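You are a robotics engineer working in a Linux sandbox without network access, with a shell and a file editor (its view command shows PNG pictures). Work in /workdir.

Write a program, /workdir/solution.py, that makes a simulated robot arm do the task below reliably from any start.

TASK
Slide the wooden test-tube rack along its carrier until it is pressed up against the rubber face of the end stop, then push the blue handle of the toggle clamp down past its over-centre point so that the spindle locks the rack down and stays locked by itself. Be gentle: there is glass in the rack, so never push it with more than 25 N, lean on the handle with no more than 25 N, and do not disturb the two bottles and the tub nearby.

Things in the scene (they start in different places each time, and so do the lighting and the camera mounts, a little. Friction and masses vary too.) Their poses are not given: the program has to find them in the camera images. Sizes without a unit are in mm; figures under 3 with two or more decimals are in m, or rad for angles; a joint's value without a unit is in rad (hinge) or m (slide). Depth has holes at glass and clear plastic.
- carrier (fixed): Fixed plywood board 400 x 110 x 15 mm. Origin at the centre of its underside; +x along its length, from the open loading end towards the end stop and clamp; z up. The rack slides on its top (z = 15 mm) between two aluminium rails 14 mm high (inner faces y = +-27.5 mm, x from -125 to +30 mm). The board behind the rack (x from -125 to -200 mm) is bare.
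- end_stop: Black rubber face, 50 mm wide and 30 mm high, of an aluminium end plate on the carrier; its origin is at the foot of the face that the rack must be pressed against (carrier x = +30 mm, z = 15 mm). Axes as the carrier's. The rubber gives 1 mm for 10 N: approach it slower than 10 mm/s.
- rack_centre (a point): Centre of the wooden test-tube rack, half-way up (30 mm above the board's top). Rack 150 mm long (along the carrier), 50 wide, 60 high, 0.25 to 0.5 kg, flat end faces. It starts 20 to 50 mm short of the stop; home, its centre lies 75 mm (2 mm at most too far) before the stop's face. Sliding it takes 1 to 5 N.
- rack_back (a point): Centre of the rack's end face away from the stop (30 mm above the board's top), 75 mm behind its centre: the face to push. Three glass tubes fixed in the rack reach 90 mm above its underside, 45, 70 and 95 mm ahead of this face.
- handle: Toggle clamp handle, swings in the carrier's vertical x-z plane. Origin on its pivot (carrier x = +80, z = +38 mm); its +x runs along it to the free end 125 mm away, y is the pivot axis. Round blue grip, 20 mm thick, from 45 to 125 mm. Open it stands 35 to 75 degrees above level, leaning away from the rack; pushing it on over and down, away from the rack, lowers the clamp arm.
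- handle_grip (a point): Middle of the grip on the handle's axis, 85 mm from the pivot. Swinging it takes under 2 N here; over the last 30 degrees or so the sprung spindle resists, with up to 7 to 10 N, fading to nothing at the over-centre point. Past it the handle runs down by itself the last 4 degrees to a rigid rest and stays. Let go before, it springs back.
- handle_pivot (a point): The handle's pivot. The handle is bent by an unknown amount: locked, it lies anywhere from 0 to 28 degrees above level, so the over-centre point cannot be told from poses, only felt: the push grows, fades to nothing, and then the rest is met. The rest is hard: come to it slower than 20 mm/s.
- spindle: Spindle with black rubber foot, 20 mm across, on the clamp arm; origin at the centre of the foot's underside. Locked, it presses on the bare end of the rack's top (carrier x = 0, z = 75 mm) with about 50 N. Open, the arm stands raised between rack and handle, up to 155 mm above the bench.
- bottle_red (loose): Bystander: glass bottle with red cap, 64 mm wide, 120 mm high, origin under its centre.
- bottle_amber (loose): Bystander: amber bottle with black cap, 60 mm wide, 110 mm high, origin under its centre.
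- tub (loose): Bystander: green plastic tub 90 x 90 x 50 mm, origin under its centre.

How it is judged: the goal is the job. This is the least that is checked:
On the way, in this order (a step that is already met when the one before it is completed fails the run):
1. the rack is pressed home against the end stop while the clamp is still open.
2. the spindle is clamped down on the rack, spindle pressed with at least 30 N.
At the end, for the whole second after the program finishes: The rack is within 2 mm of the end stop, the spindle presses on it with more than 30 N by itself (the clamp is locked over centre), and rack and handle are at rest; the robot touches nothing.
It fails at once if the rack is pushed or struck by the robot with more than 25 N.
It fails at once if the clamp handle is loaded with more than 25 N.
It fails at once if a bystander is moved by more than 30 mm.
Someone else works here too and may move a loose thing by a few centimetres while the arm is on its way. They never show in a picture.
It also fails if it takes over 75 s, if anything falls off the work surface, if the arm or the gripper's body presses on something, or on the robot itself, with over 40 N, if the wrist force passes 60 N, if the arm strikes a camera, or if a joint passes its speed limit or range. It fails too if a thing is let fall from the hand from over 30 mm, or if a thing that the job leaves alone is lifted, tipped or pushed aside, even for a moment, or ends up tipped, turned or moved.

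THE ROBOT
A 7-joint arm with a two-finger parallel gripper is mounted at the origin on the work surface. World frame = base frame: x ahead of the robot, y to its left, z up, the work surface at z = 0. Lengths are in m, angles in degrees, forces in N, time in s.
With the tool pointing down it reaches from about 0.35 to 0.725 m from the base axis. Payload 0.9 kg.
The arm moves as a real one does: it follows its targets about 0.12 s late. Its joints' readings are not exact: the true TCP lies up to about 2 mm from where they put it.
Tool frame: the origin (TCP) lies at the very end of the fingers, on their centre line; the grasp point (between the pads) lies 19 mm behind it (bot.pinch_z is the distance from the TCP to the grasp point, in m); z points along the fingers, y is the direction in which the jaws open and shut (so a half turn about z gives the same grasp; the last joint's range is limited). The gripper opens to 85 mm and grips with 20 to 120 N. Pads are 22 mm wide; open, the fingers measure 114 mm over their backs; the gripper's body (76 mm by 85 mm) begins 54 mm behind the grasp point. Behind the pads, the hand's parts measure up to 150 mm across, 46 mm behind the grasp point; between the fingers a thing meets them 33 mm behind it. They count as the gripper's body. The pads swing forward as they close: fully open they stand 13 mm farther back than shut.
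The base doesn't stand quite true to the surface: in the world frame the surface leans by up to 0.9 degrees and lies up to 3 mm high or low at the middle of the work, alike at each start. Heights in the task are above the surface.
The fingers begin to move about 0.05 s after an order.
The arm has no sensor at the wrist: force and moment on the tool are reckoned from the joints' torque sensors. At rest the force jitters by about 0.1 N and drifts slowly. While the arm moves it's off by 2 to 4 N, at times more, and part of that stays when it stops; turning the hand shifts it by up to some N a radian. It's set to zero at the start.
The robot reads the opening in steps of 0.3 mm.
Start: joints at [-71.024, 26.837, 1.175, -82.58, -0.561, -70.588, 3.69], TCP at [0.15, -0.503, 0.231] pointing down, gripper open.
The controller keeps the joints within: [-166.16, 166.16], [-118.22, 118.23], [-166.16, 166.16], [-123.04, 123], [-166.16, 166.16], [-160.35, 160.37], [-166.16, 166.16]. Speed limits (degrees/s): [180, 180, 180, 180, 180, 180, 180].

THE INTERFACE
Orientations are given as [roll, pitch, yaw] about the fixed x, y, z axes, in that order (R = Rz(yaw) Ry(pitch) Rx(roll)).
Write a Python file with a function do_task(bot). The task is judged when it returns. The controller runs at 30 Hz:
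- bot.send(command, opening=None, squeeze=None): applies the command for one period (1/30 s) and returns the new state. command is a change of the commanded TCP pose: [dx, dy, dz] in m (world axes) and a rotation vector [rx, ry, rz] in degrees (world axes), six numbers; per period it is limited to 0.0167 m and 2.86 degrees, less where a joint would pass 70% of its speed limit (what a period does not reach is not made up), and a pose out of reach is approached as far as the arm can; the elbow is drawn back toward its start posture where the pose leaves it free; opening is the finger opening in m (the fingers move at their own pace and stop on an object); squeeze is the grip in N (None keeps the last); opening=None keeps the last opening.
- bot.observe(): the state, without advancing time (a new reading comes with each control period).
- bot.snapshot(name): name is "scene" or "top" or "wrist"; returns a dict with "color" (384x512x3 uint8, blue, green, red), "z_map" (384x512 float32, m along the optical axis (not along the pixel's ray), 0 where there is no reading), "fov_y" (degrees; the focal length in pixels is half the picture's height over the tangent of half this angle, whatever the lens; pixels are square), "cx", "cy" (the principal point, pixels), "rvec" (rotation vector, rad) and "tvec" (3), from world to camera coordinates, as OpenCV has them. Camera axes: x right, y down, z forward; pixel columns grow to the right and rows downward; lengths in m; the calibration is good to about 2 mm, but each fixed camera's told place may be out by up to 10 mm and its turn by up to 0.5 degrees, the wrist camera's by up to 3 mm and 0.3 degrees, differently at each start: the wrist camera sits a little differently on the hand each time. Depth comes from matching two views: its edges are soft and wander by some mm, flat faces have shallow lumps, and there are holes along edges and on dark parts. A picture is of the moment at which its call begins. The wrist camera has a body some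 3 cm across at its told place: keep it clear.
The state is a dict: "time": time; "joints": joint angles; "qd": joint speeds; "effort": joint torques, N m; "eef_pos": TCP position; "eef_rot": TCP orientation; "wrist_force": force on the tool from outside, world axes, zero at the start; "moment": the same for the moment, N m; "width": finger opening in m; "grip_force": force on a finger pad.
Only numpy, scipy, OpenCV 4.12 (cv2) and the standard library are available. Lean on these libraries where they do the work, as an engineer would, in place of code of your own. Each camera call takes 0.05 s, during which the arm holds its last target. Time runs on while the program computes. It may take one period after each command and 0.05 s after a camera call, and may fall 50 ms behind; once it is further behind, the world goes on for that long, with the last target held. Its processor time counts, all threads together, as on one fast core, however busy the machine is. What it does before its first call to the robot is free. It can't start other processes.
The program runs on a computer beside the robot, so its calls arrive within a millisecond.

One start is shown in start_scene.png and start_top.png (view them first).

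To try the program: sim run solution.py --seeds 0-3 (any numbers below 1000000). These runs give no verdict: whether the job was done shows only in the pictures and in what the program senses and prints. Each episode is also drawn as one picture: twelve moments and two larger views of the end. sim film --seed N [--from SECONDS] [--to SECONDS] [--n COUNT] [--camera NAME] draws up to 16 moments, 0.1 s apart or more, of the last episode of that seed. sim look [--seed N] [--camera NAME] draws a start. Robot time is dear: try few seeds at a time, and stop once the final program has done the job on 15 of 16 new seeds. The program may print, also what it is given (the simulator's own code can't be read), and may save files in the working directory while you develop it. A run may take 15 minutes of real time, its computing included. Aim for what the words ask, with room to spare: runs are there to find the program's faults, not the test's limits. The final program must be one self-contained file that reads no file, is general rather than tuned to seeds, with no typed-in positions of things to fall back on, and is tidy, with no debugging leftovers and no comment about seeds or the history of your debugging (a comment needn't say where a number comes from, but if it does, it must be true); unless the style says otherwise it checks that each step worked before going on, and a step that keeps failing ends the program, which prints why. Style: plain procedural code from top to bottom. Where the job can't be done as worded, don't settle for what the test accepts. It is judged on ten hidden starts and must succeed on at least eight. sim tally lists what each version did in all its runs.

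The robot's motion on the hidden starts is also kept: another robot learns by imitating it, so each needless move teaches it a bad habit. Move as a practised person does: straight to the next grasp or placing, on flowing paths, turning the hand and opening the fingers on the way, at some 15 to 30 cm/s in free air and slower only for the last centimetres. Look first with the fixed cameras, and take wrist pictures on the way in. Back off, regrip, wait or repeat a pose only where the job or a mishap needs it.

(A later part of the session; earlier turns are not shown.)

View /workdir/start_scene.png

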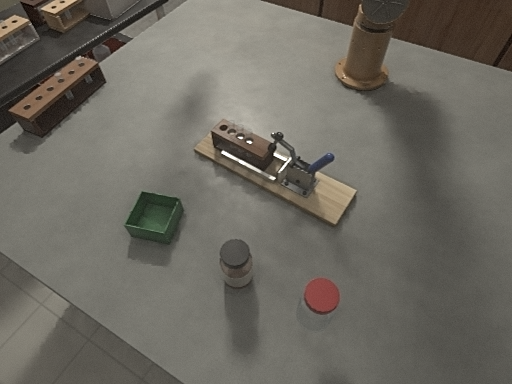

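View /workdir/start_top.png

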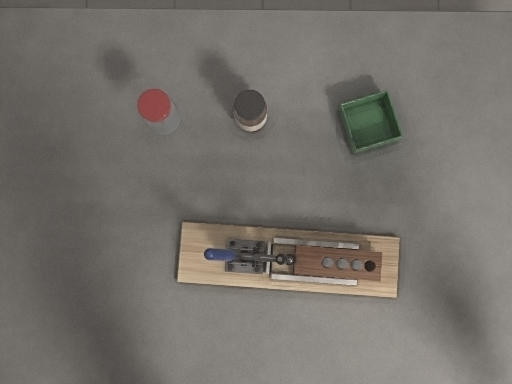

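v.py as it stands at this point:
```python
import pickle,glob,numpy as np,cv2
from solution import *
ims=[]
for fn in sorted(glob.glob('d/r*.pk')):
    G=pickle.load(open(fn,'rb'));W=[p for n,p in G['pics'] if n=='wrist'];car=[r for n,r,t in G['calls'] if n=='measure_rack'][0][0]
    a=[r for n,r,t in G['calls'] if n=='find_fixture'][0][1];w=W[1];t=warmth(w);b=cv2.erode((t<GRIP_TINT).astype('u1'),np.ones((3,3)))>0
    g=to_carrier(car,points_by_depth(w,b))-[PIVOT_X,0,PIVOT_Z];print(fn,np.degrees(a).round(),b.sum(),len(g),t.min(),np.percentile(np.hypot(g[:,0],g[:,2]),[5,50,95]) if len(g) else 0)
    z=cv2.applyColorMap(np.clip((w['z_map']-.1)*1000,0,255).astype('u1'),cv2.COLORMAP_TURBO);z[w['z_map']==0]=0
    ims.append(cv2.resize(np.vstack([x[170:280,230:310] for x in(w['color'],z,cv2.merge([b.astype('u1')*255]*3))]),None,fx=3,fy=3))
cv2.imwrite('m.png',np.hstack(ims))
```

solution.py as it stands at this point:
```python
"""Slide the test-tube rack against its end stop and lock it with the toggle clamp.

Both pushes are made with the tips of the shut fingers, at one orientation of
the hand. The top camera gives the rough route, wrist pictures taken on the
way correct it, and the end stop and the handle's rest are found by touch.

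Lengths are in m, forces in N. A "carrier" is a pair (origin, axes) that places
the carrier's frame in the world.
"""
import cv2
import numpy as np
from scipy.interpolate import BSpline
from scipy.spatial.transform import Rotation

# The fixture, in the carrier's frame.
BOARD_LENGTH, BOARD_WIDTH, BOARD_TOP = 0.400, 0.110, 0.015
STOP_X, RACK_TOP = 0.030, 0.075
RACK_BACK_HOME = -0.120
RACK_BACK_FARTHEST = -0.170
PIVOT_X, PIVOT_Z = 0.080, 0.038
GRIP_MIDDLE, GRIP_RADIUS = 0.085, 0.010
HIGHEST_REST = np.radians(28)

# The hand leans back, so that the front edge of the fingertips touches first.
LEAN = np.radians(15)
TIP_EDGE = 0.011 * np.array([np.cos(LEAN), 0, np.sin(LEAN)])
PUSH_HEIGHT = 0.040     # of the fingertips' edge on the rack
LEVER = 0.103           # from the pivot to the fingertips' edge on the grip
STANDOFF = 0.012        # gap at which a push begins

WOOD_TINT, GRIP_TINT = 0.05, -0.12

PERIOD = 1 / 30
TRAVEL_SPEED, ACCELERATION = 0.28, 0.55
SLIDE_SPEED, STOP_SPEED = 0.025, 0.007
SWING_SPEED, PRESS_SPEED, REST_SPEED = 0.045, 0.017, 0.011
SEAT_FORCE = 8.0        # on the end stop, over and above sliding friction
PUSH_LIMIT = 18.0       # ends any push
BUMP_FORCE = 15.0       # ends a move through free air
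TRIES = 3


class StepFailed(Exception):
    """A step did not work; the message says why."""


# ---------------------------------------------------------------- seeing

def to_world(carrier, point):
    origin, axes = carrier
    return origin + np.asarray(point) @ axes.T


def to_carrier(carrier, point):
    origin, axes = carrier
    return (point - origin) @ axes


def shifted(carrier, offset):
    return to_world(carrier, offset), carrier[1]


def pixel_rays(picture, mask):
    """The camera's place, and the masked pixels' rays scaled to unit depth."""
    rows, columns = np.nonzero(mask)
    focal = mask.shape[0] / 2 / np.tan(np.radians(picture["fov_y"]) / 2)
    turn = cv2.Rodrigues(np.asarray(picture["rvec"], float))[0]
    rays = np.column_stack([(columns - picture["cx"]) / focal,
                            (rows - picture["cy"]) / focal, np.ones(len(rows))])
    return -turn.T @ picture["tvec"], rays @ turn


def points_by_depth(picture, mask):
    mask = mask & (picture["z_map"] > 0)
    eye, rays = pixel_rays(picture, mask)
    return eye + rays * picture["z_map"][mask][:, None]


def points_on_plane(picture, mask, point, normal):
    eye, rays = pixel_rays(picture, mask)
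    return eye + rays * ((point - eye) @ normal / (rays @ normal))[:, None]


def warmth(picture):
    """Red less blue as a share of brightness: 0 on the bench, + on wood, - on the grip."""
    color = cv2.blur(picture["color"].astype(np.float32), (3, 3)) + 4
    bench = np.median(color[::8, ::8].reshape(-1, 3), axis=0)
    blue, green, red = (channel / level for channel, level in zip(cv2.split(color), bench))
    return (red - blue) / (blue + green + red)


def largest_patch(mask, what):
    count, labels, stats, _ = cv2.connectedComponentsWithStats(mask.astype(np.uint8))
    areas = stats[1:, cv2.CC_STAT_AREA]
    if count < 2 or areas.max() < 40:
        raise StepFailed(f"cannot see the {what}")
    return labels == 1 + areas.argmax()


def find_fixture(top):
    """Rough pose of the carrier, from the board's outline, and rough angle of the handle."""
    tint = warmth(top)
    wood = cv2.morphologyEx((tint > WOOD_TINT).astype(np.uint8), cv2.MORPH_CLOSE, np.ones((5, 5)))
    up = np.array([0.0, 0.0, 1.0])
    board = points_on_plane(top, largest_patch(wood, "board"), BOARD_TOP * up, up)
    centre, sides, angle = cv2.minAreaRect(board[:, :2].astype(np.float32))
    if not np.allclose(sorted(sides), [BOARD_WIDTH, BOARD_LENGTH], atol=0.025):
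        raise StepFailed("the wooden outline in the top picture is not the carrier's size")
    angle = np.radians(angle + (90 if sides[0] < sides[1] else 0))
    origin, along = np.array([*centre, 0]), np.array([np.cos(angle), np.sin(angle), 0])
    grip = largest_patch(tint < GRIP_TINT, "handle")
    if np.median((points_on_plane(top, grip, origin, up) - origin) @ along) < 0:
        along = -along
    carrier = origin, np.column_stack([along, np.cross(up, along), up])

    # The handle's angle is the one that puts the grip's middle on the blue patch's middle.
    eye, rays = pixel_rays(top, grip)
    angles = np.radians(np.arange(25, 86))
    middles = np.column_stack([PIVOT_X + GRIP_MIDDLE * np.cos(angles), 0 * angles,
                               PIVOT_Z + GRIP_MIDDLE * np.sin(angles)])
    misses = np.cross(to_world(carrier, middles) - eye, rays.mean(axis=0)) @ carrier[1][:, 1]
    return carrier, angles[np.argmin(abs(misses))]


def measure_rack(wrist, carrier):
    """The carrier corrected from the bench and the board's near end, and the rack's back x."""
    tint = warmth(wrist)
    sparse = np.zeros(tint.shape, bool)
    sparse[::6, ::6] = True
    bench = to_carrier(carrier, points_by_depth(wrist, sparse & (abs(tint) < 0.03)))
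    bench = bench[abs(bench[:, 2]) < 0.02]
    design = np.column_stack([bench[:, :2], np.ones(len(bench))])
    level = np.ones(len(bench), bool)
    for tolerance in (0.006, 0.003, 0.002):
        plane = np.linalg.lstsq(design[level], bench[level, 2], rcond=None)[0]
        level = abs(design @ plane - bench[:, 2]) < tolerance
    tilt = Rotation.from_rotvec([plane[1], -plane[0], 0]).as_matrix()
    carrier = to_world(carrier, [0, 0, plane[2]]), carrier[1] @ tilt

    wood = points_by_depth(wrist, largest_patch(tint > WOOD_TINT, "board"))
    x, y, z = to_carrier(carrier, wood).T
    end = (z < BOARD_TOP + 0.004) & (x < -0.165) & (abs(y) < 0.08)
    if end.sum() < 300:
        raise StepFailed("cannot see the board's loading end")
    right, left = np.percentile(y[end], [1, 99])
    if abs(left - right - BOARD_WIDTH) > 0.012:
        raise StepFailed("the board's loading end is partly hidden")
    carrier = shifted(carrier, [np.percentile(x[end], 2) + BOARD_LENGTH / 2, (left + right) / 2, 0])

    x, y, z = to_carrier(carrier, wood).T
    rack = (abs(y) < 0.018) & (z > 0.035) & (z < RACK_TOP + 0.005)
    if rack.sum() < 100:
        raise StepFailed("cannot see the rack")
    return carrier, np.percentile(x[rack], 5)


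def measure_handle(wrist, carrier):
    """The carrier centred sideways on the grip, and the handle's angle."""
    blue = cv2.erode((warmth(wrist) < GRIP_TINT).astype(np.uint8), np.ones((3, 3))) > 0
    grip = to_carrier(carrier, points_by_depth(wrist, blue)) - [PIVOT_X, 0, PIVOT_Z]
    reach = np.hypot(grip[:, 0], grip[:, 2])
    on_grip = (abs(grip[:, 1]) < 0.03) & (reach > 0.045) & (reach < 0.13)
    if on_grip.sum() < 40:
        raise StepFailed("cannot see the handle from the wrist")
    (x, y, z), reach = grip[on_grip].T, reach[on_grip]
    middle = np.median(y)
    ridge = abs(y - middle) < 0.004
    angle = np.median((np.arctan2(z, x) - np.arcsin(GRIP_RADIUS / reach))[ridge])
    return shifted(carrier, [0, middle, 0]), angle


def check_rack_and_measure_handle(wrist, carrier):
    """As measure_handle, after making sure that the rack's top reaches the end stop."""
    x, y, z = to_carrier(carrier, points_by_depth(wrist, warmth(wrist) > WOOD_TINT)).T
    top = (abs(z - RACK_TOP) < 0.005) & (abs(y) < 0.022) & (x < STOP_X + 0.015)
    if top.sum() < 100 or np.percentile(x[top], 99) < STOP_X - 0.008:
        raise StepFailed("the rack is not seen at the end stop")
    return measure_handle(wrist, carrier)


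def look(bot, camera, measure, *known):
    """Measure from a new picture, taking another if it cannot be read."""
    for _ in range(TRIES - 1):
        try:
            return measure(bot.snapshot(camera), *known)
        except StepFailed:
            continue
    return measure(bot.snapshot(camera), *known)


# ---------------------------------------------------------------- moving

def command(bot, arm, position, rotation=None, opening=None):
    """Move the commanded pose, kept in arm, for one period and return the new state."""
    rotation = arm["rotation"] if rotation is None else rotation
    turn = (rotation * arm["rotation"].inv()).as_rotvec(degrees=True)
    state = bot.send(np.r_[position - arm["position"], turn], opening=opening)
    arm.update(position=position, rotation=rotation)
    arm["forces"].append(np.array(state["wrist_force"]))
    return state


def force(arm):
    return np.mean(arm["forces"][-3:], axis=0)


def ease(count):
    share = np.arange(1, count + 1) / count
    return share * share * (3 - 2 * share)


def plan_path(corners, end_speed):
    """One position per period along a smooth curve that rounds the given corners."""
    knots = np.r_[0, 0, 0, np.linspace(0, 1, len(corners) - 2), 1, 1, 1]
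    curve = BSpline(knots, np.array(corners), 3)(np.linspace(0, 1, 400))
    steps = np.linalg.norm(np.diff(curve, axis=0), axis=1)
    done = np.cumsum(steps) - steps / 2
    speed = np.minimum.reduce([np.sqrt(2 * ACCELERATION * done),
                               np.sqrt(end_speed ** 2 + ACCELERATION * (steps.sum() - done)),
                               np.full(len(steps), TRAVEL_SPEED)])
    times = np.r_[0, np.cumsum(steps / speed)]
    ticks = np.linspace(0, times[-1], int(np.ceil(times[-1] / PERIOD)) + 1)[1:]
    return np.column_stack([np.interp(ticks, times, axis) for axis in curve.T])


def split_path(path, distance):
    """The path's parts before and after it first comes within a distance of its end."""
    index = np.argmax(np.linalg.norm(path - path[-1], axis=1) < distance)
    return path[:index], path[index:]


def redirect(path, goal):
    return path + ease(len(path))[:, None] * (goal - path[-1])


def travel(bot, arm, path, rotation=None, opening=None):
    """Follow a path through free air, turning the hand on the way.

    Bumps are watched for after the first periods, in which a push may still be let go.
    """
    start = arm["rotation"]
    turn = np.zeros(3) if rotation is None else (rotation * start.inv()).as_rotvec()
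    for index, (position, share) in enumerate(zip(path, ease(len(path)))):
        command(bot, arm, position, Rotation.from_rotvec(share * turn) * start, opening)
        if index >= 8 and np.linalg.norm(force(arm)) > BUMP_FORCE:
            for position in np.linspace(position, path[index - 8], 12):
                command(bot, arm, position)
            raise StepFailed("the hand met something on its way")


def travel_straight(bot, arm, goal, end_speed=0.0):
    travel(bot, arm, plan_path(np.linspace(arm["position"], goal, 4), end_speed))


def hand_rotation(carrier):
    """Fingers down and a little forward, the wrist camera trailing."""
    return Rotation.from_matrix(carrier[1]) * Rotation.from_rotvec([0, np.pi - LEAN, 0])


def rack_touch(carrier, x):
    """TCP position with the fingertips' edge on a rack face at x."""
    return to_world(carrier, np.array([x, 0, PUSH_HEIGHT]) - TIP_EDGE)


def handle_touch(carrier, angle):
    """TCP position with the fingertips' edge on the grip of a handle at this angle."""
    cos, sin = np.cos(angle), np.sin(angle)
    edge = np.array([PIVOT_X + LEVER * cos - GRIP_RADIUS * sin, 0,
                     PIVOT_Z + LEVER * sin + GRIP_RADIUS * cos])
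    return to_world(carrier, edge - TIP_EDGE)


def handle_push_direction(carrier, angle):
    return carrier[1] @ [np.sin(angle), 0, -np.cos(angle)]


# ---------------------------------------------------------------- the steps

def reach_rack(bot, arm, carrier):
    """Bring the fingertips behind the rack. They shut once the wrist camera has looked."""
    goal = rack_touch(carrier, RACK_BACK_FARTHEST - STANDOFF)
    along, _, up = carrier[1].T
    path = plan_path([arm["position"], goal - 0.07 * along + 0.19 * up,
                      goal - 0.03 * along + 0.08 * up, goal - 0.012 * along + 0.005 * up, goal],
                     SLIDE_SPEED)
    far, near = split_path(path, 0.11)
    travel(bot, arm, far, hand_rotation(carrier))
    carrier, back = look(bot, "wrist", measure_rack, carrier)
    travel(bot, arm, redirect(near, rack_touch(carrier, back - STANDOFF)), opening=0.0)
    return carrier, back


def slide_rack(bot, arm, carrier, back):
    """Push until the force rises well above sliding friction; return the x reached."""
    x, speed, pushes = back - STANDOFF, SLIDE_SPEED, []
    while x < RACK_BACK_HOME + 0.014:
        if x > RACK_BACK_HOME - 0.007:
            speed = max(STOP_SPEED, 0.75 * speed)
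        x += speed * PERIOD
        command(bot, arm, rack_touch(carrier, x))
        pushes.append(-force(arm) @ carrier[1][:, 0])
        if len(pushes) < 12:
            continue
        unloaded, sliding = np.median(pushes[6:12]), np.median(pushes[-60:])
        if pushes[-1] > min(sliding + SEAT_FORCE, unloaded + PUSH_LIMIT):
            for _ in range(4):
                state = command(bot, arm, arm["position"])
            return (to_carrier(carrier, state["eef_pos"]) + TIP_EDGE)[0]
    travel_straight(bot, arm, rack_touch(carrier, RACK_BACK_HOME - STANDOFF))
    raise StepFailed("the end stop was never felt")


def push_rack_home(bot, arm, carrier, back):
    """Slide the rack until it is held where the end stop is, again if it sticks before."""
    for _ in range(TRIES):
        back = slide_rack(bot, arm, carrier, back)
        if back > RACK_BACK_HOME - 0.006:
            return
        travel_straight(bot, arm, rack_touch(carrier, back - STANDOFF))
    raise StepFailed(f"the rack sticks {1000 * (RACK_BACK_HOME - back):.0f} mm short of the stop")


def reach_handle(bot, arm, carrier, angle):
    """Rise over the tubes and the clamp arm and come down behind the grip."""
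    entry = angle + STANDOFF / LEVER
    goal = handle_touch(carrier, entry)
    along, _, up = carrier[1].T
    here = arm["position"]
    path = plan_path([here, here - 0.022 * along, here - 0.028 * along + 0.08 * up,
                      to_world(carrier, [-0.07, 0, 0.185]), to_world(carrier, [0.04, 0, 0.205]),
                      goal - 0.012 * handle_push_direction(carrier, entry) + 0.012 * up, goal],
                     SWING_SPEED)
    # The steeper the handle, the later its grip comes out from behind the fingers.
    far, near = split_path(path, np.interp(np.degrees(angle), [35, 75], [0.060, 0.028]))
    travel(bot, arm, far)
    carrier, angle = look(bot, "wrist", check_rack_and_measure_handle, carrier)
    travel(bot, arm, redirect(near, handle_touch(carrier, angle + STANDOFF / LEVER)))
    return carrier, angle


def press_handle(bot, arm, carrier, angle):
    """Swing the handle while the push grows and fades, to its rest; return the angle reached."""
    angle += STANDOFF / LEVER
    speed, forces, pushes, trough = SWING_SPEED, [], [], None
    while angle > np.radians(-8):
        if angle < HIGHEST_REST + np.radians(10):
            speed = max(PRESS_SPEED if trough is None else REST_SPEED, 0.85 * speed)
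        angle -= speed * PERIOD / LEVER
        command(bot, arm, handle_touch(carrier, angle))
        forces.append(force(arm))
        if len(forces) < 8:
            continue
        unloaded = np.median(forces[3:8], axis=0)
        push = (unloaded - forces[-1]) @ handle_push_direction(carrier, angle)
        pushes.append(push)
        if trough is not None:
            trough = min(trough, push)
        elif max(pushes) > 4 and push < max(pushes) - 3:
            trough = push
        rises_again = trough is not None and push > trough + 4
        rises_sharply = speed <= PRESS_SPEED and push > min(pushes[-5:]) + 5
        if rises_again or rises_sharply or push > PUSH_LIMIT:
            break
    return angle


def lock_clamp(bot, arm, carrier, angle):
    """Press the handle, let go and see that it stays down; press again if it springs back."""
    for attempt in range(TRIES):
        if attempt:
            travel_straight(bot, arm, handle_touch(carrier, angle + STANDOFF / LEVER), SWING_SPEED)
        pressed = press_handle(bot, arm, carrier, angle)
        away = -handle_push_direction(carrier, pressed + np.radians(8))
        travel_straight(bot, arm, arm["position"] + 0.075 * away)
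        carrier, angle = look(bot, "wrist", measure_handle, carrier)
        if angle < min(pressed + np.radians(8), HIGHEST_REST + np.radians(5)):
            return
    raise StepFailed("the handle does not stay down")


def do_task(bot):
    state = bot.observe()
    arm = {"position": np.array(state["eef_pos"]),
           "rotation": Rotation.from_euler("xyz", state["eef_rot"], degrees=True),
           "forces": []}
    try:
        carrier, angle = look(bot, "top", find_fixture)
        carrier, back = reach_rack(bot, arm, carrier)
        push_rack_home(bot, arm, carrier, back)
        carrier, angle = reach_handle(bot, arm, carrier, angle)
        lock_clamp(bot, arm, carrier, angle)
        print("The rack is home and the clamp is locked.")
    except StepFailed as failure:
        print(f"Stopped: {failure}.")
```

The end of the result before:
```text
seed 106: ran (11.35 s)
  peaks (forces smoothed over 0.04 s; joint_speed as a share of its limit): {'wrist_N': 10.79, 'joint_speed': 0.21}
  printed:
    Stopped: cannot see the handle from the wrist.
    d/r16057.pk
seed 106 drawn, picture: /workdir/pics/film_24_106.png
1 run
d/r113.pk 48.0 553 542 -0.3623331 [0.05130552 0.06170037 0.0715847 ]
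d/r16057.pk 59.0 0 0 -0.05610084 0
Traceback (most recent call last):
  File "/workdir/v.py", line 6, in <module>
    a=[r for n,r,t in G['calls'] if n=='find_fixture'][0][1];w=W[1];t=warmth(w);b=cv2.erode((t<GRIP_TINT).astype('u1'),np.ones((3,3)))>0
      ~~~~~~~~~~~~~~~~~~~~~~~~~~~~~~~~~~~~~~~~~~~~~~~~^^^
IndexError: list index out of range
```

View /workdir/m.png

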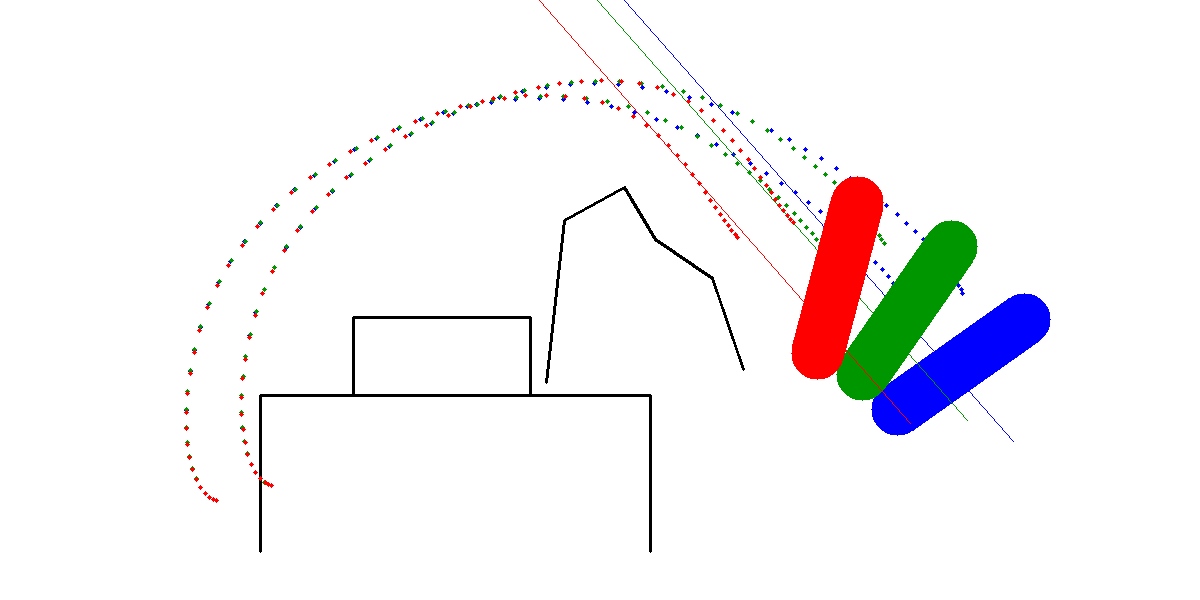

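```bash
cd /workdir; cp solution.py old.py; python3 - <<'E'
s=open('solution.py').read()
a=s.index('def points_by_depth');b=s.index('def look(')
s=s[:a]+'''def point_cloud(picture):
    """World points of the picture, without the fingers and the soft edge around them."""
    depth = picture["z_map"]
    fingers = ((depth > 0) & (depth < FINGER_DEPTH)).astype(np.uint8)
    mask = (depth > 0) & (cv2.dilate(fingers, np.ones((15, 15))) == 0)
    eye, rays = pixel_rays(picture, mask)
    return eye + rays * depth[mask][:, None]


def set_on_bench(cloud, carrier):
    """The carrier raised and tilted onto the bench as it lies in the cloud."""
    bench = to_carrier(carrier, cloud[::37])
    bench = bench[abs(bench[:, 2]) < 0.05]
    design = np.column_stack([bench[:, :2], np.ones(len(bench))])
    plane = np.array([0, 0, np.median(bench[:, 2])])
    for _ in range(5):
        misses = abs(design @ plane - bench[:, 2])
        level = misses < 2 * np.median(misses)
        plane = np.linalg.lstsq(design[level], bench[level, 2], rcond=None)[0]
    tilt = Rotation.from_rotvec([plane[1], -plane[0], 0]).as_matrix()
    return to_world(carrier, [0, 0, plane[2]]), carrier[1] @ tilt


def board_pixels(top):
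    """The largest patch that is warmer in colour than the bench and is not the floor."""
    color = cv2.blur(top["color"].astype(np.float32), (3, 3)) + 4
    bench = np.median(color[::8, ::8].reshape(-1, 3), axis=0)
    blue, green, red = cv2.split(color / bench)
    wood = (red - blue > 0.05 * (blue + green + red)) & (top["z_map"] < np.median(top["z_map"]) + 0.2)
    wood = cv2.morphologyEx(wood.astype(np.uint8), cv2.MORPH_CLOSE, np.ones((5, 5)))
    count, labels, stats, _ = cv2.connectedComponentsWithStats(wood)
    if count < 2:
        raise StepFailed("cannot see the carrier")
    return labels == 1 + stats[1:, cv2.CC_STAT_AREA].argmax()


def fit_handle(cloud, carrier):
    """The carrier centred sideways on the grip, and the handle's angle."""
    x, y, z = (to_carrier(carrier, cloud) - [PIVOT_X, 0, PIVOT_Z]).T
    reach = np.hypot(x, z)
    grip = (x > 0) & (abs(y) < 0.025) & (z > -0.005) & (reach > 0.052) & (reach < 0.125)
    if grip.sum() < 40:
        raise StepFailed("cannot see the handle")
    y, angles = y[grip], np.arctan2(z[grip], x[grip]) - np.arcsin(GRIP_RADIUS / reach[grip])
    # Soft edges trail below the grip, so only its upper side is trusted.
    upper = angles > np.percentile(angles, 85) - np.radians(4)
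    middle = np.median(y[upper])
    ridge = upper & (abs(y - middle) < 0.004)
    if not ridge.any():
        raise StepFailed("cannot make out the handle's grip")
    return shifted(carrier, [0, middle, 0]), np.median(angles[ridge])


def find_fixture(top):
    """Rough pose of the carrier, from the board's outline, and rough angle of the handle."""
    cloud = point_cloud(top)
    bench = set_on_bench(cloud, (np.zeros(3), np.eye(3)))
    eye, rays = pixel_rays(top, board_pixels(top))
    eye, rays = to_carrier(bench, eye), rays @ bench[1]
    board = eye + rays * (BOARD_TOP - eye[2]) / rays[:, 2:]
    centre, sides, yaw = cv2.minAreaRect(board[:, :2].astype(np.float32))
    if not np.allclose(sorted(sides), [BOARD_WIDTH, BOARD_LENGTH], atol=0.025):
        raise StepFailed("the wooden outline in the top picture is not the carrier's size")
    yaw += 90 if sides[0] < sides[1] else 0
    origin = to_world(bench, [*centre, 0])
    axes = bench[1] @ Rotation.from_euler("z", yaw, degrees=True).as_matrix()

    # The rack's top is the broadest thing at its height, and lies on the -x half.
    x, y, z = to_carrier((origin, axes), cloud).T
    rack = (abs(z - RACK_TOP) < 0.01) & (abs(y) < 0.03) & (abs(x) < BOARD_LENGTH / 2)
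    if rack.sum() < 100:
        raise StepFailed("cannot see the rack")
    carrier = origin, axes if np.median(x[rack]) < 0 else axes * [-1, -1, 1]
    return carrier, fit_handle(cloud, carrier)[1]


def measure_rack(wrist, carrier):
    """The carrier corrected from the bench and the board's near end, and the rack's back x."""
    cloud = point_cloud(wrist)
    carrier = set_on_bench(cloud, carrier)
    x, y, z = to_carrier(carrier, cloud).T
    end = (abs(z - BOARD_TOP) < 0.005) & (abs(x + BOARD_LENGTH / 2) < 0.035) & (abs(y) < 0.085)
    if end.sum() < 300:
        raise StepFailed("cannot see the board's loading end")
    right, left = np.percentile(y[end], [1, 99])
    if abs(left - right - BOARD_WIDTH) > 0.012:
        raise StepFailed("the board's loading end is partly hidden")
    offset = [np.percentile(x[end], 2) + BOARD_LENGTH / 2, (left + right) / 2, 0]
    x, y = x - offset[0], y - offset[1]
    rack = (abs(y) < 0.018) & (z > 0.035) & (z < RACK_TOP + 0.005) & (x < RACK_BACK_HOME + 0.02)
    if rack.sum() < 100:
        raise StepFailed("cannot see the rack's back")
    return shifted(carrier, offset), np.percentile(x[rack], 5)


def measure_handle(wrist, carrier):
    return fit_handle(point_cloud(wrist), carrier)


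def check_rack_and_measure_handle(wrist, carrier):
    """As measure_handle, after making sure that the rack's top reaches the end stop."""
    cloud = point_cloud(wrist)
    x, y, z = to_carrier(carrier, cloud).T
    beside_spindle = (abs(y) > 0.013) & (abs(y) < 0.022)
    if np.sum(beside_spindle & (abs(z - RACK_TOP) < 0.005) & (abs(x - STOP_X) < 0.010)) < 40:
        raise StepFailed("the rack is not seen at the end stop")
    return fit_handle(cloud, carrier)


'''+s[b:]
s=s.replace("\nWOOD_TINT, GRIP_TINT = 0.05, -0.12\n","FINGER_DEPTH = 0.175    # anything nearer to the wrist camera is the hand itself\n")
open('solution.py','w').write(s)
E
cat > v.py <<'E'
import pickle,glob,numpy as np,cv2,time
import solution as N,old as O
np.set_printoptions(precision=1,suppress=True,linewidth=200)
for fn in sorted(glob.glob('d/r*.pk')):
    G=pickle.load(open(fn,'rb'));W=[p for n,p in G['pics'] if n=='wrist'];top=G['pics'][0][1];print(fn)
    for M in(O,N):
      try:
        T=[time.process_time()];c,a=M.find_fixture(top);T+=[time.process_time()];c1,b=M.measure_rack(W[0],c);T+=[time.process_time()]
        print('  ',c[0]*1e3,'%.1f %.1f'%(np.degrees(np.arctan2(c[1][1,0],c[1][0,0])),np.degrees(a)),c1[0]*1e3,'back %.1f'%(b*1e3),end=' ')
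        c2,a2=M.check_rack_and_measure_handle(W[1],c1);T+=[time.process_time()];c3,a3=M.measure_handle(W[2],c2)
        x,y,z=N.to_carrier(c1,N.point_cloud(W[1])).T
        print(c2[0]*1e3,np.degrees([a2,a3]),np.sum((abs(y)>.013)&(abs(y)<.022)&(abs(z-.075)<.005)&(abs(x-.03)<.01)),np.diff(T)*1e3)
      except M.StepFailed as e:print(e)
E
python3 v.py
```

```text
d/r113.pk
   [516.2  36.9   0. ] 82.1 48.0 [517.2  35.3  -4.6] back -168.5 [514.5  35.6  -4.7] [47.9  3.7] 240 [18.3 12.7 15. ]
   [516.6  37.   -7. ] 82.1 48.0 [516.3  35.8  -4.8] back -169.1 [515.1  36.   -4.8] [48.4  4. ] 249 [159.9  76.9  79.4]
d/r16057.pk
   [528.3 -61.7   0. ] 88.5 59.0 [529.  -55.8  -1.7] back -140.8 cannot see the handle from the wrist
   [529.2 -62.1 -12.5] 88.5 58.9 [529.4 -55.3  -1.7] back -141.5 [528.9 -55.3  -1.7] [60.2 60.4] 290 [160.6  81.5  93.8]
d/r17977.pk
   [489.3  67.1   0. ] 105.1 43.0 [498.6  56.5  -2.5] back -160.3 [496.7  56.   -2.5] [43.3  1. ] 294 [27.7 30.8 32.7]
   [489.6  67.2  -3.6] 105.2 43.4 [498.3  57.3  -2.5] back -161.3 [497.2  57.   -2.5] [43.8  1.1] 268 [129.   66.2  74.9]
d/r21721.pk
   [487.2 -22.9   0. ] 76.0 44.0 [477.7 -22.7  -1. ] back -152.3 [478.2 -22.8  -1. ] [45.2  3.1] 357 [32.6 31.8 33.2]
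   [486.9 -22.5  14.1] 76.0 43.5 [477.6 -22.1  -1.1] back -152.9 [478.5 -22.4  -1.1] [45.7  3.3] 356 [130.1  77.5  66.1]
d/r2188.pk
   [519.5   3.6   0. ] 75.1 66.0 [528.    1.7  -5.2] back -151.8 [525.6   2.3  -5.2] [63.8 22.4] 253 [43.5 32.9 33.4]
   [520.7   3.8 -17.6] 75.1 61.5 [527.8   2.2  -5.2] back -152.3 [525.8   2.7  -5.3] [64.  22.6] 241 [142.9  67.1  75.8]
d/r25962.pk
   [495.5 -23.1   0. ] 85.7 64.0 [497.1 -19.4   0.6] back -140.2 [497.3 -19.5   0.6] [66.9 20.5] 296 [32.5 45.1 33.6]
   [495.5 -23.    1.3] 85.7 65.6 [497.1 -19.    0.6] back -140.8 [497.8 -19.    0.6] [67.3 20.9] 287 [144.1  80.5  79.1]
d/r3986.pk
   [465.9 -39.2   0. ] 92.9 56.0 [464.4 -32.7  -0.6] back -167.1 [468.1 -32.5  -0.6] [56.6 17.7] 316 [32.4 33.6 46.6]
   [465.9 -38.7  11.2] 92.9 55.2 [466.7 -32.   -0.5] back -167.9 [466.5 -32.   -0.5] [57.  17.8] 291 [146.9  76.9  66.1]
d/r7637.pk
   [511.  -26.5   0. ] 72.8 54.0 [506.2 -28.4   0.9] back -145.4 [503.6 -27.6   0.9] [53.8  8. ] 303 [44.7 33.2 46.8]
   [510.9 -26.5   2.9] 72.8 53.5 [506.1 -27.5   0.7] back -146.5 [504.2 -26.9   0.7] [54.6  8.5] 280 [144.   66.5  78.2]
```

```bash
cd /workdir; python3 - <<'E'
s=open('solution.py').read()
def rep(a,b,n=1):
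    global s
    assert s.count(a)==n,a
    s=s.replace(a,b)
rep('''def point_cloud(picture):
    """World points of the picture, without the fingers and the soft edge around them."""''','''def point_cloud(picture, stride=2):
    """World points of every stride-th pixel, without the fingers and their soft edge."""''')
rep('''    mask = (depth > 0) & (cv2.dilate(fingers, np.ones((15, 15))) == 0)
''','''    mask = np.zeros(depth.shape, bool)
    mask[::stride, ::stride] = True
    mask &= (depth > 0) & (cv2.dilate(fingers, np.ones((15, 15))) == 0)
''')
rep("point_cloud(top)","point_cloud(top, stride=1)")
rep("cloud[::37]","cloud[::17]")
rep("grip.sum() < 40","grip.sum() < 25")
rep("end.sum() < 300","end.sum() < 100")
rep('''    if rack.sum() < 100:
        raise StepFailed("cannot see the rack's back")''','''    if rack.sum() < 50:
        raise StepFailed("cannot see the rack's back")''')
rep("0.010)) < 40","0.010)) < 12")
rep('''    wood = (red - blue > 0.05 * (blue + green + red)) & (top["z_map"] < np.median(top["z_map"]) + 0.2)
''','''    floor = top["z_map"] > np.median(top["z_map"]) + 0.2
    wood = (red - blue > 0.05 * (blue + green + red)) & ~floor
''')
open('solution.py','w').write(s)
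E
python3 v.py | awk 'NR%3==0'; cat solution.py wrap.txt > dev.py; sed -i 's/^from solution import \*/from solution import *\nfrom old import warmth,points_by_depth/' p.py;  sim run dev.py --seeds 106 | tee o.txt; python3 p.py $(grep -o 'd/r.*pk' o.txt); python3 -c "
import pickle,numpy as np
G=pickle.load(open('d/r16057.pk','rb'));t=np.array([s['time'] for _,_,s in G['steps']]);d=np.diff(t);print(t[0],t[1:][d>.04],d[d>.04])"
```

```text
   [516.6  37.   -7. ] 82.1 48.0 [516.   35.9  -4.7] back -169.1 [514.5  36.1  -4.7] [48.3  4. ] 59 [150.   32.   29.6]
   [529.2 -62.1 -12.6] 88.5 59.0 [529.4 -55.3  -1.7] back -141.5 [528.8 -55.3  -1.7] [60.1 60.5] 67 [159.9  32.1  30. ]
   [489.6  67.2  -3.6] 105.2 43.4 [498.2  57.2  -2.6] back -161.2 [497.2  56.9  -2.6] [43.8  1.2] 66 [157.8  18.9  29.9]
   [486.9 -22.5  14.1] 76.0 43.5 [477.5 -22.1  -1.1] back -153.0 [479.1 -22.5  -1.1] [45.8  3.3] 88 [158.4  19.6  29.8]
   [520.6   3.8 -17.5] 75.1 61.5 [527.7   2.3  -5.3] back -152.3 [525.8   2.8  -5.3] [64.3 22.7] 57 [156.6  18.4  29.2]
   [495.6 -23.    1.2] 85.7 65.6 [497.5 -19.1   0.5] back -140.7 [497.2 -19.1   0.5] [67.2 20.9] 76 [146.6  31.   29.7]
   [465.9 -38.7  11.1] 92.9 55.2 [466.3 -32.   -0.6] back -167.9 [466.5 -32.   -0.6] [57.2 17.9] 72 [158.8  21.3  27.4]
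   [510.9 -26.5   2.8] 72.8 53.5 [506.4 -27.7   0.9] back -146.5 [503.7 -26.8   0.8] [54.5  8.3] 70 [145.8  31.2  29.9]
seed 106: ran (17.17 s)
  peaks (forces smoothed over 0.04 s; joint_speed as a share of its limit): {'wrist_N': 11.48, 'joint_speed': 0.21}
  printed:
    The rack is home and the clamp is locked.
    d/r16057.pk
seed 106 drawn, picture: /workdir/pics/film_25_106.png
1 run
d/r16057.pk ang [59.  13.7 15.8] back -141.8 reached [-0.1187] dy -0.7 T {'reach_rack': 2.8, 'push_rack_home': 5.7, 'reach_handle': 7.7, 'press_handle': 11.9, 'travel_straight': 12.8}
   front 27.9 5659 final gap mm -0.3 
0.0833 [1.9667 7.2833] [0.0834 0.0833]
```

```bash
cd /workdir; sim run solution.py --seeds 200-207 | grep -v drawn | grep -v printed:
```

```text
seed 200: ran (15.03 s)
  peaks (forces smoothed over 0.04 s; joint_speed as a share of its limit): {'wrist_N': 11.15, 'joint_speed': 0.25}
    The rack is home and the clamp is locked.
seed 201: ran (14.67 s)
  peaks (forces smoothed over 0.04 s; joint_speed as a share of its limit): {'wrist_N': 11.23, 'joint_speed': 0.19}
    The rack is home and the clamp is locked.
seed 202: ran (14.87 s)
  peaks (forces smoothed over 0.04 s; joint_speed as a share of its limit): {'wrist_N': 10.78, 'joint_speed': 0.19}
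    The rack is home and the clamp is locked.
seed 203: ran (14.33 s)
  peaks (forces smoothed over 0.04 s; joint_speed as a share of its limit): {'wrist_N': 11.81, 'joint_speed': 0.24}
    The rack is home and the clamp is locked.
seed 204: ran (15.03 s)
  peaks (forces smoothed over 0.04 s; joint_speed as a share of its limit): {'wrist_N': 10.76, 'joint_speed': 0.24}
    The rack is home and the clamp is locked.
seed 205: ran (14.7 s)
  peaks (forces smoothed over 0.04 s; joint_speed as a share of its limit): {'wrist_N': 11.76, 'joint_speed': 0.24}
    The rack is home and the clamp is locked.
seed 206: ran (13.43 s)
  peaks (forces smoothed over 0.04 s; joint_speed as a share of its limit): {'wrist_N': 11.31, 'joint_speed': 0.23}
    The rack is home and the clamp is locked.
seed 207: ran (14.5 s)
  peaks (forces smoothed over 0.04 s; joint_speed as a share of its limit): {'wrist_N': 11.55, 'joint_speed': 0.2}
    The rack is home and the clamp is locked.
8 run
```

```bash
cd /workdir; sim run solution.py --seeds 208-215 | grep -v drawn | grep -v printed:; python3 -c "
import cv2,glob,numpy as np
I=[cv2.imread(glob.glob(f'pics/film_*_{s}.png')[0]) for s in range(200,216)]
I=[cv2.resize(i[675:],None,fx=.55,fy=.55,interpolation=cv2.INTER_AREA) for i in I];I+=[I[0]*0]*2
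cv2.imwrite('m.png',np.vstack([np.hstack(I[k:k+3]) for k in range(0,18,3)]))"; sim tally; awk 'length>100' solution.py; python3 -m pyflakes solution.py
```

View /workdir/m.png

```text
seed 208: ran (14.97 s)
  peaks (forces smoothed over 0.04 s; joint_speed as a share of its limit): {'wrist_N': 11.71, 'joint_speed': 0.2}
    The rack is home and the clamp is locked.
seed 209: ran (14.0 s)
  peaks (forces smoothed over 0.04 s; joint_speed as a share of its limit): {'wrist_N': 11.21, 'joint_speed': 0.27}
    The rack is home and the clamp is locked.
seed 210: ran (15.63 s)
  peaks (forces smoothed over 0.04 s; joint_speed as a share of its limit): {'wrist_N': 10.71, 'joint_speed': 0.19}
    The rack is home and the clamp is locked.
seed 211: ran (15.2 s)
  peaks (forces smoothed over 0.04 s; joint_speed as a share of its limit): {'wrist_N': 11.69, 'joint_speed': 0.19}
    The rack is home and the clamp is locked.
seed 212: ran (14.8 s)
  peaks (forces smoothed over 0.04 s; joint_speed as a share of its limit): {'wrist_N': 11.24, 'joint_speed': 0.18}
    The rack is home and the clamp is locked.
seed 213: ran (14.03 s)
  peaks (forces smoothed over 0.04 s; joint_speed as a share of its limit): {'wrist_N': 11.06, 'joint_speed': 0.22}
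    The rack is home and the clamp is locked.
seed 214: ran (15.27 s)
  peaks (forces smoothed over 0.04 s; joint_speed as a share of its limit): {'wrist_N': 11.55, 'joint_speed': 0.17}
    The rack is home and the clamp is locked.
seed 215: ran (14.87 s)
  peaks (forces smoothed over 0.04 s; joint_speed as a share of its limit): {'wrist_N': 11.39, 'joint_speed': 0.18}
    The rack is home and the clamp is locked.
8 run
version 1, grab.py: 6 runs, on seeds 0-5; peak wrist force 0 N, highest fall 0 mm, largest shift of a thing to be left alone 0 mm
version 2, look.py: 2 runs, on seeds 0-1; peak wrist force 1 N, highest fall 0 mm, largest shift of a thing to be left alone 0 mm
version 3, dev.py: 2 runs, on seeds 0-1; peak wrist force 12 N, highest fall 0 mm, largest shift of a thing to be left alone 0 mm
version 4, dev.py: 5 runs, on seeds 2-6; peak wrist force 12 N, highest fall 0 mm, largest shift of a thing to be left alone 0 mm
version 5, solution.py: 8 runs, on seeds 100-107; peak wrist force 12 N, highest fall 0 mm, largest shift of a thing to be left alone 0 mm
version 6, dev.py: 1 runs, on seeds 106; peak wrist force 11 N, highest fall 0 mm, largest shift of a thing to be left alone 0 mm
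version 7, dev.py: 1 runs, on seeds 106; peak wrist force 12 N, highest fall 0 mm, largest shift of a thing to be left alone 0 mm
version 8, solution.py as it stands: 16 runs, on seeds 200-215; peak wrist force 12 N, highest fall 0 mm, largest shift of a thing to be left alone 0 mm
```

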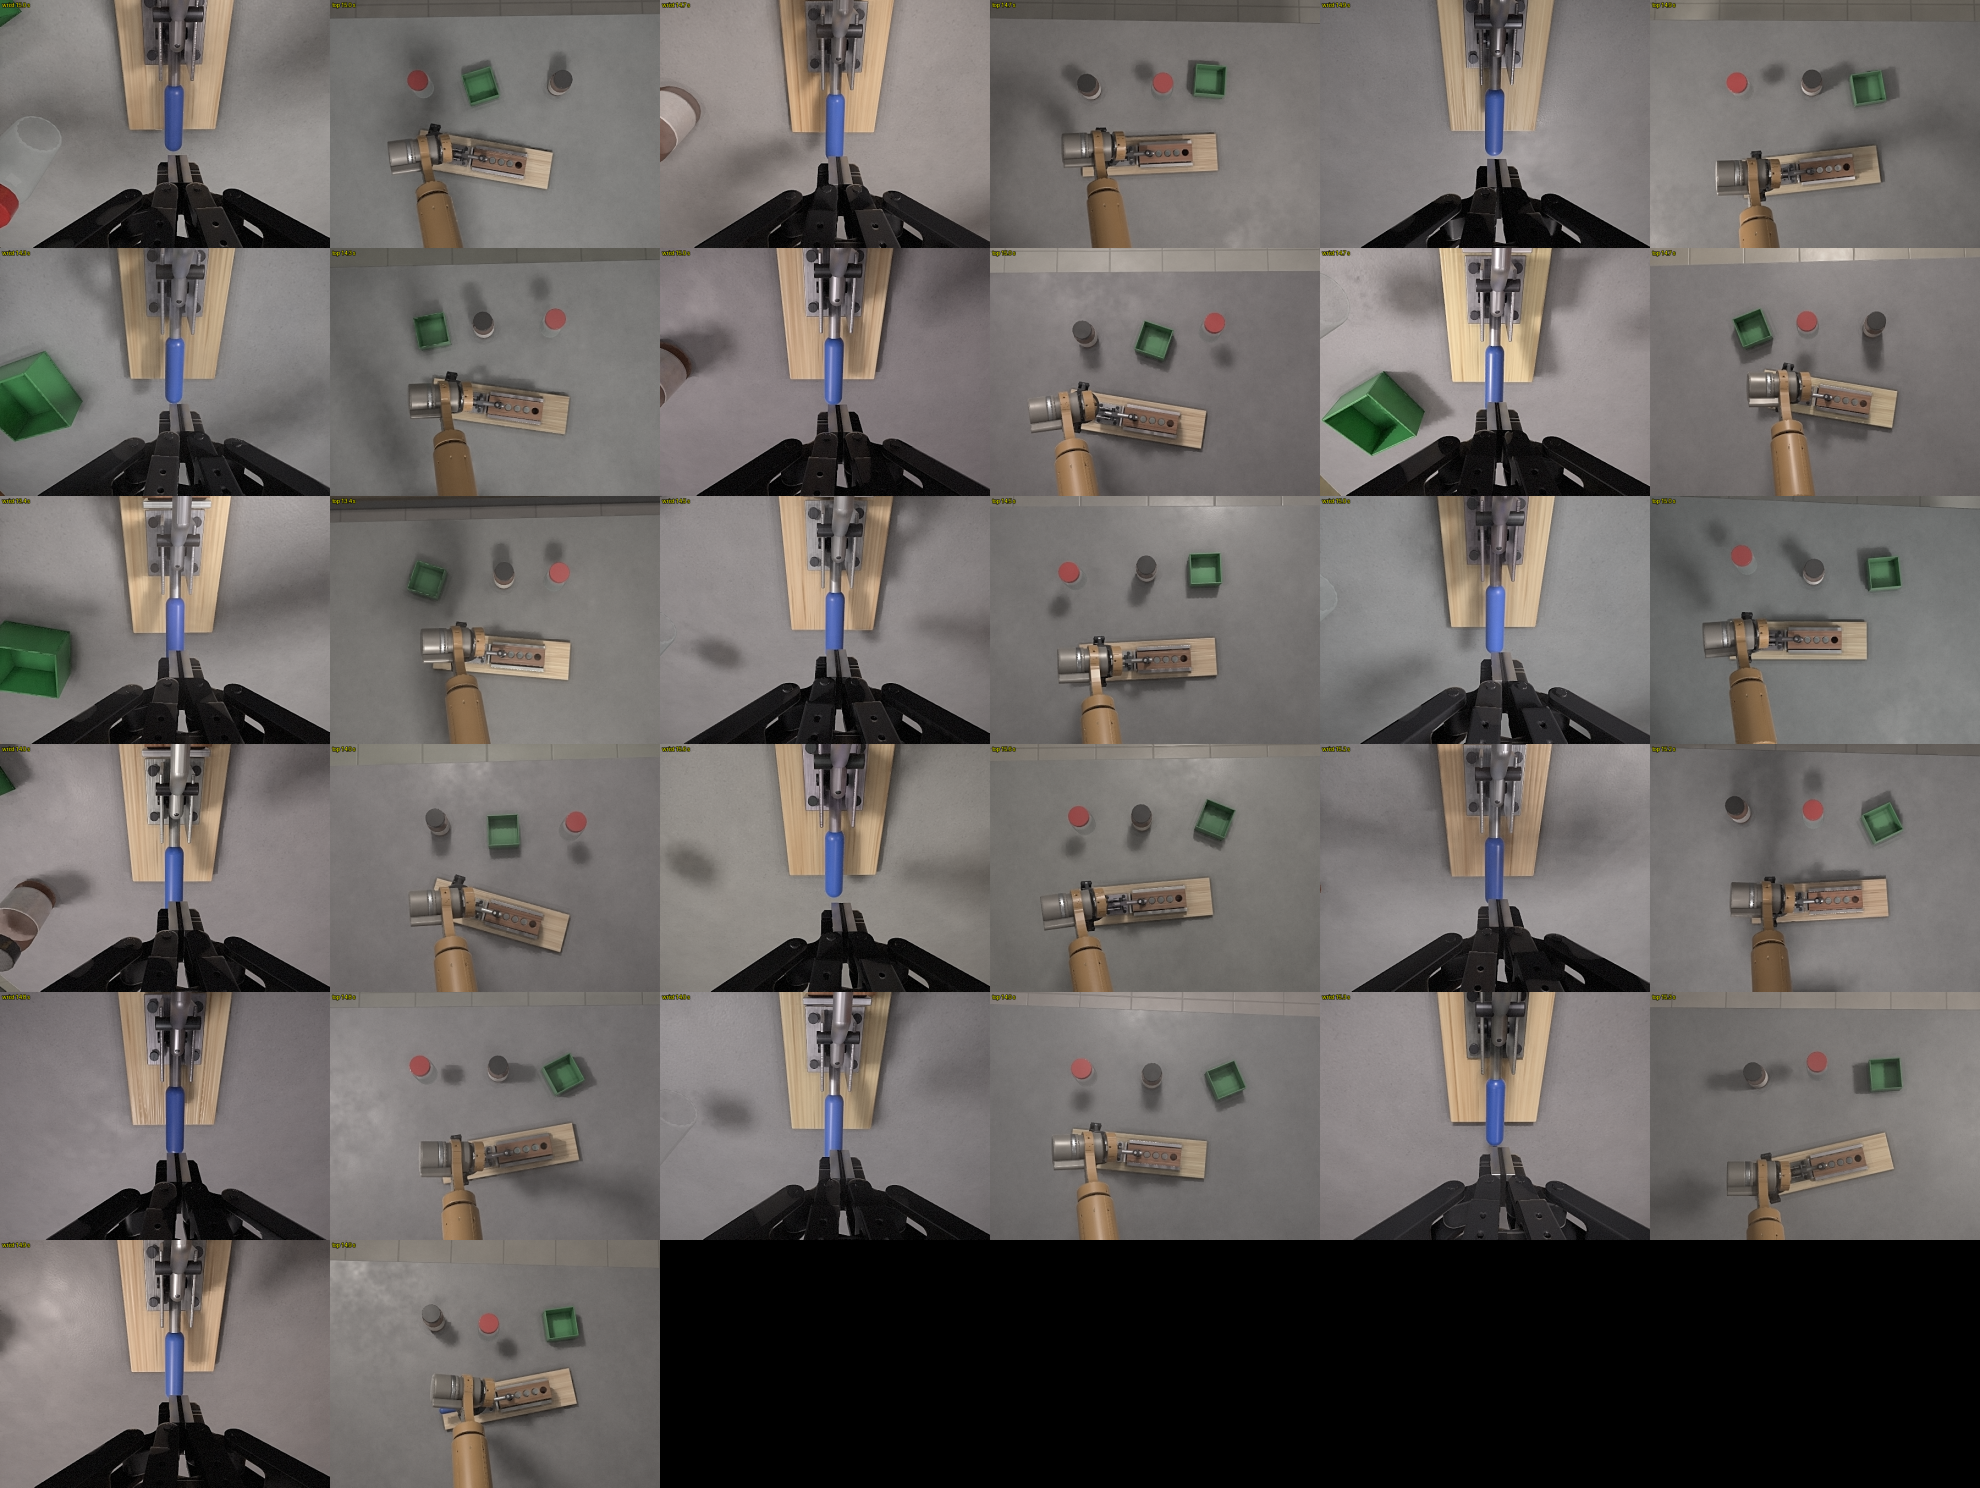

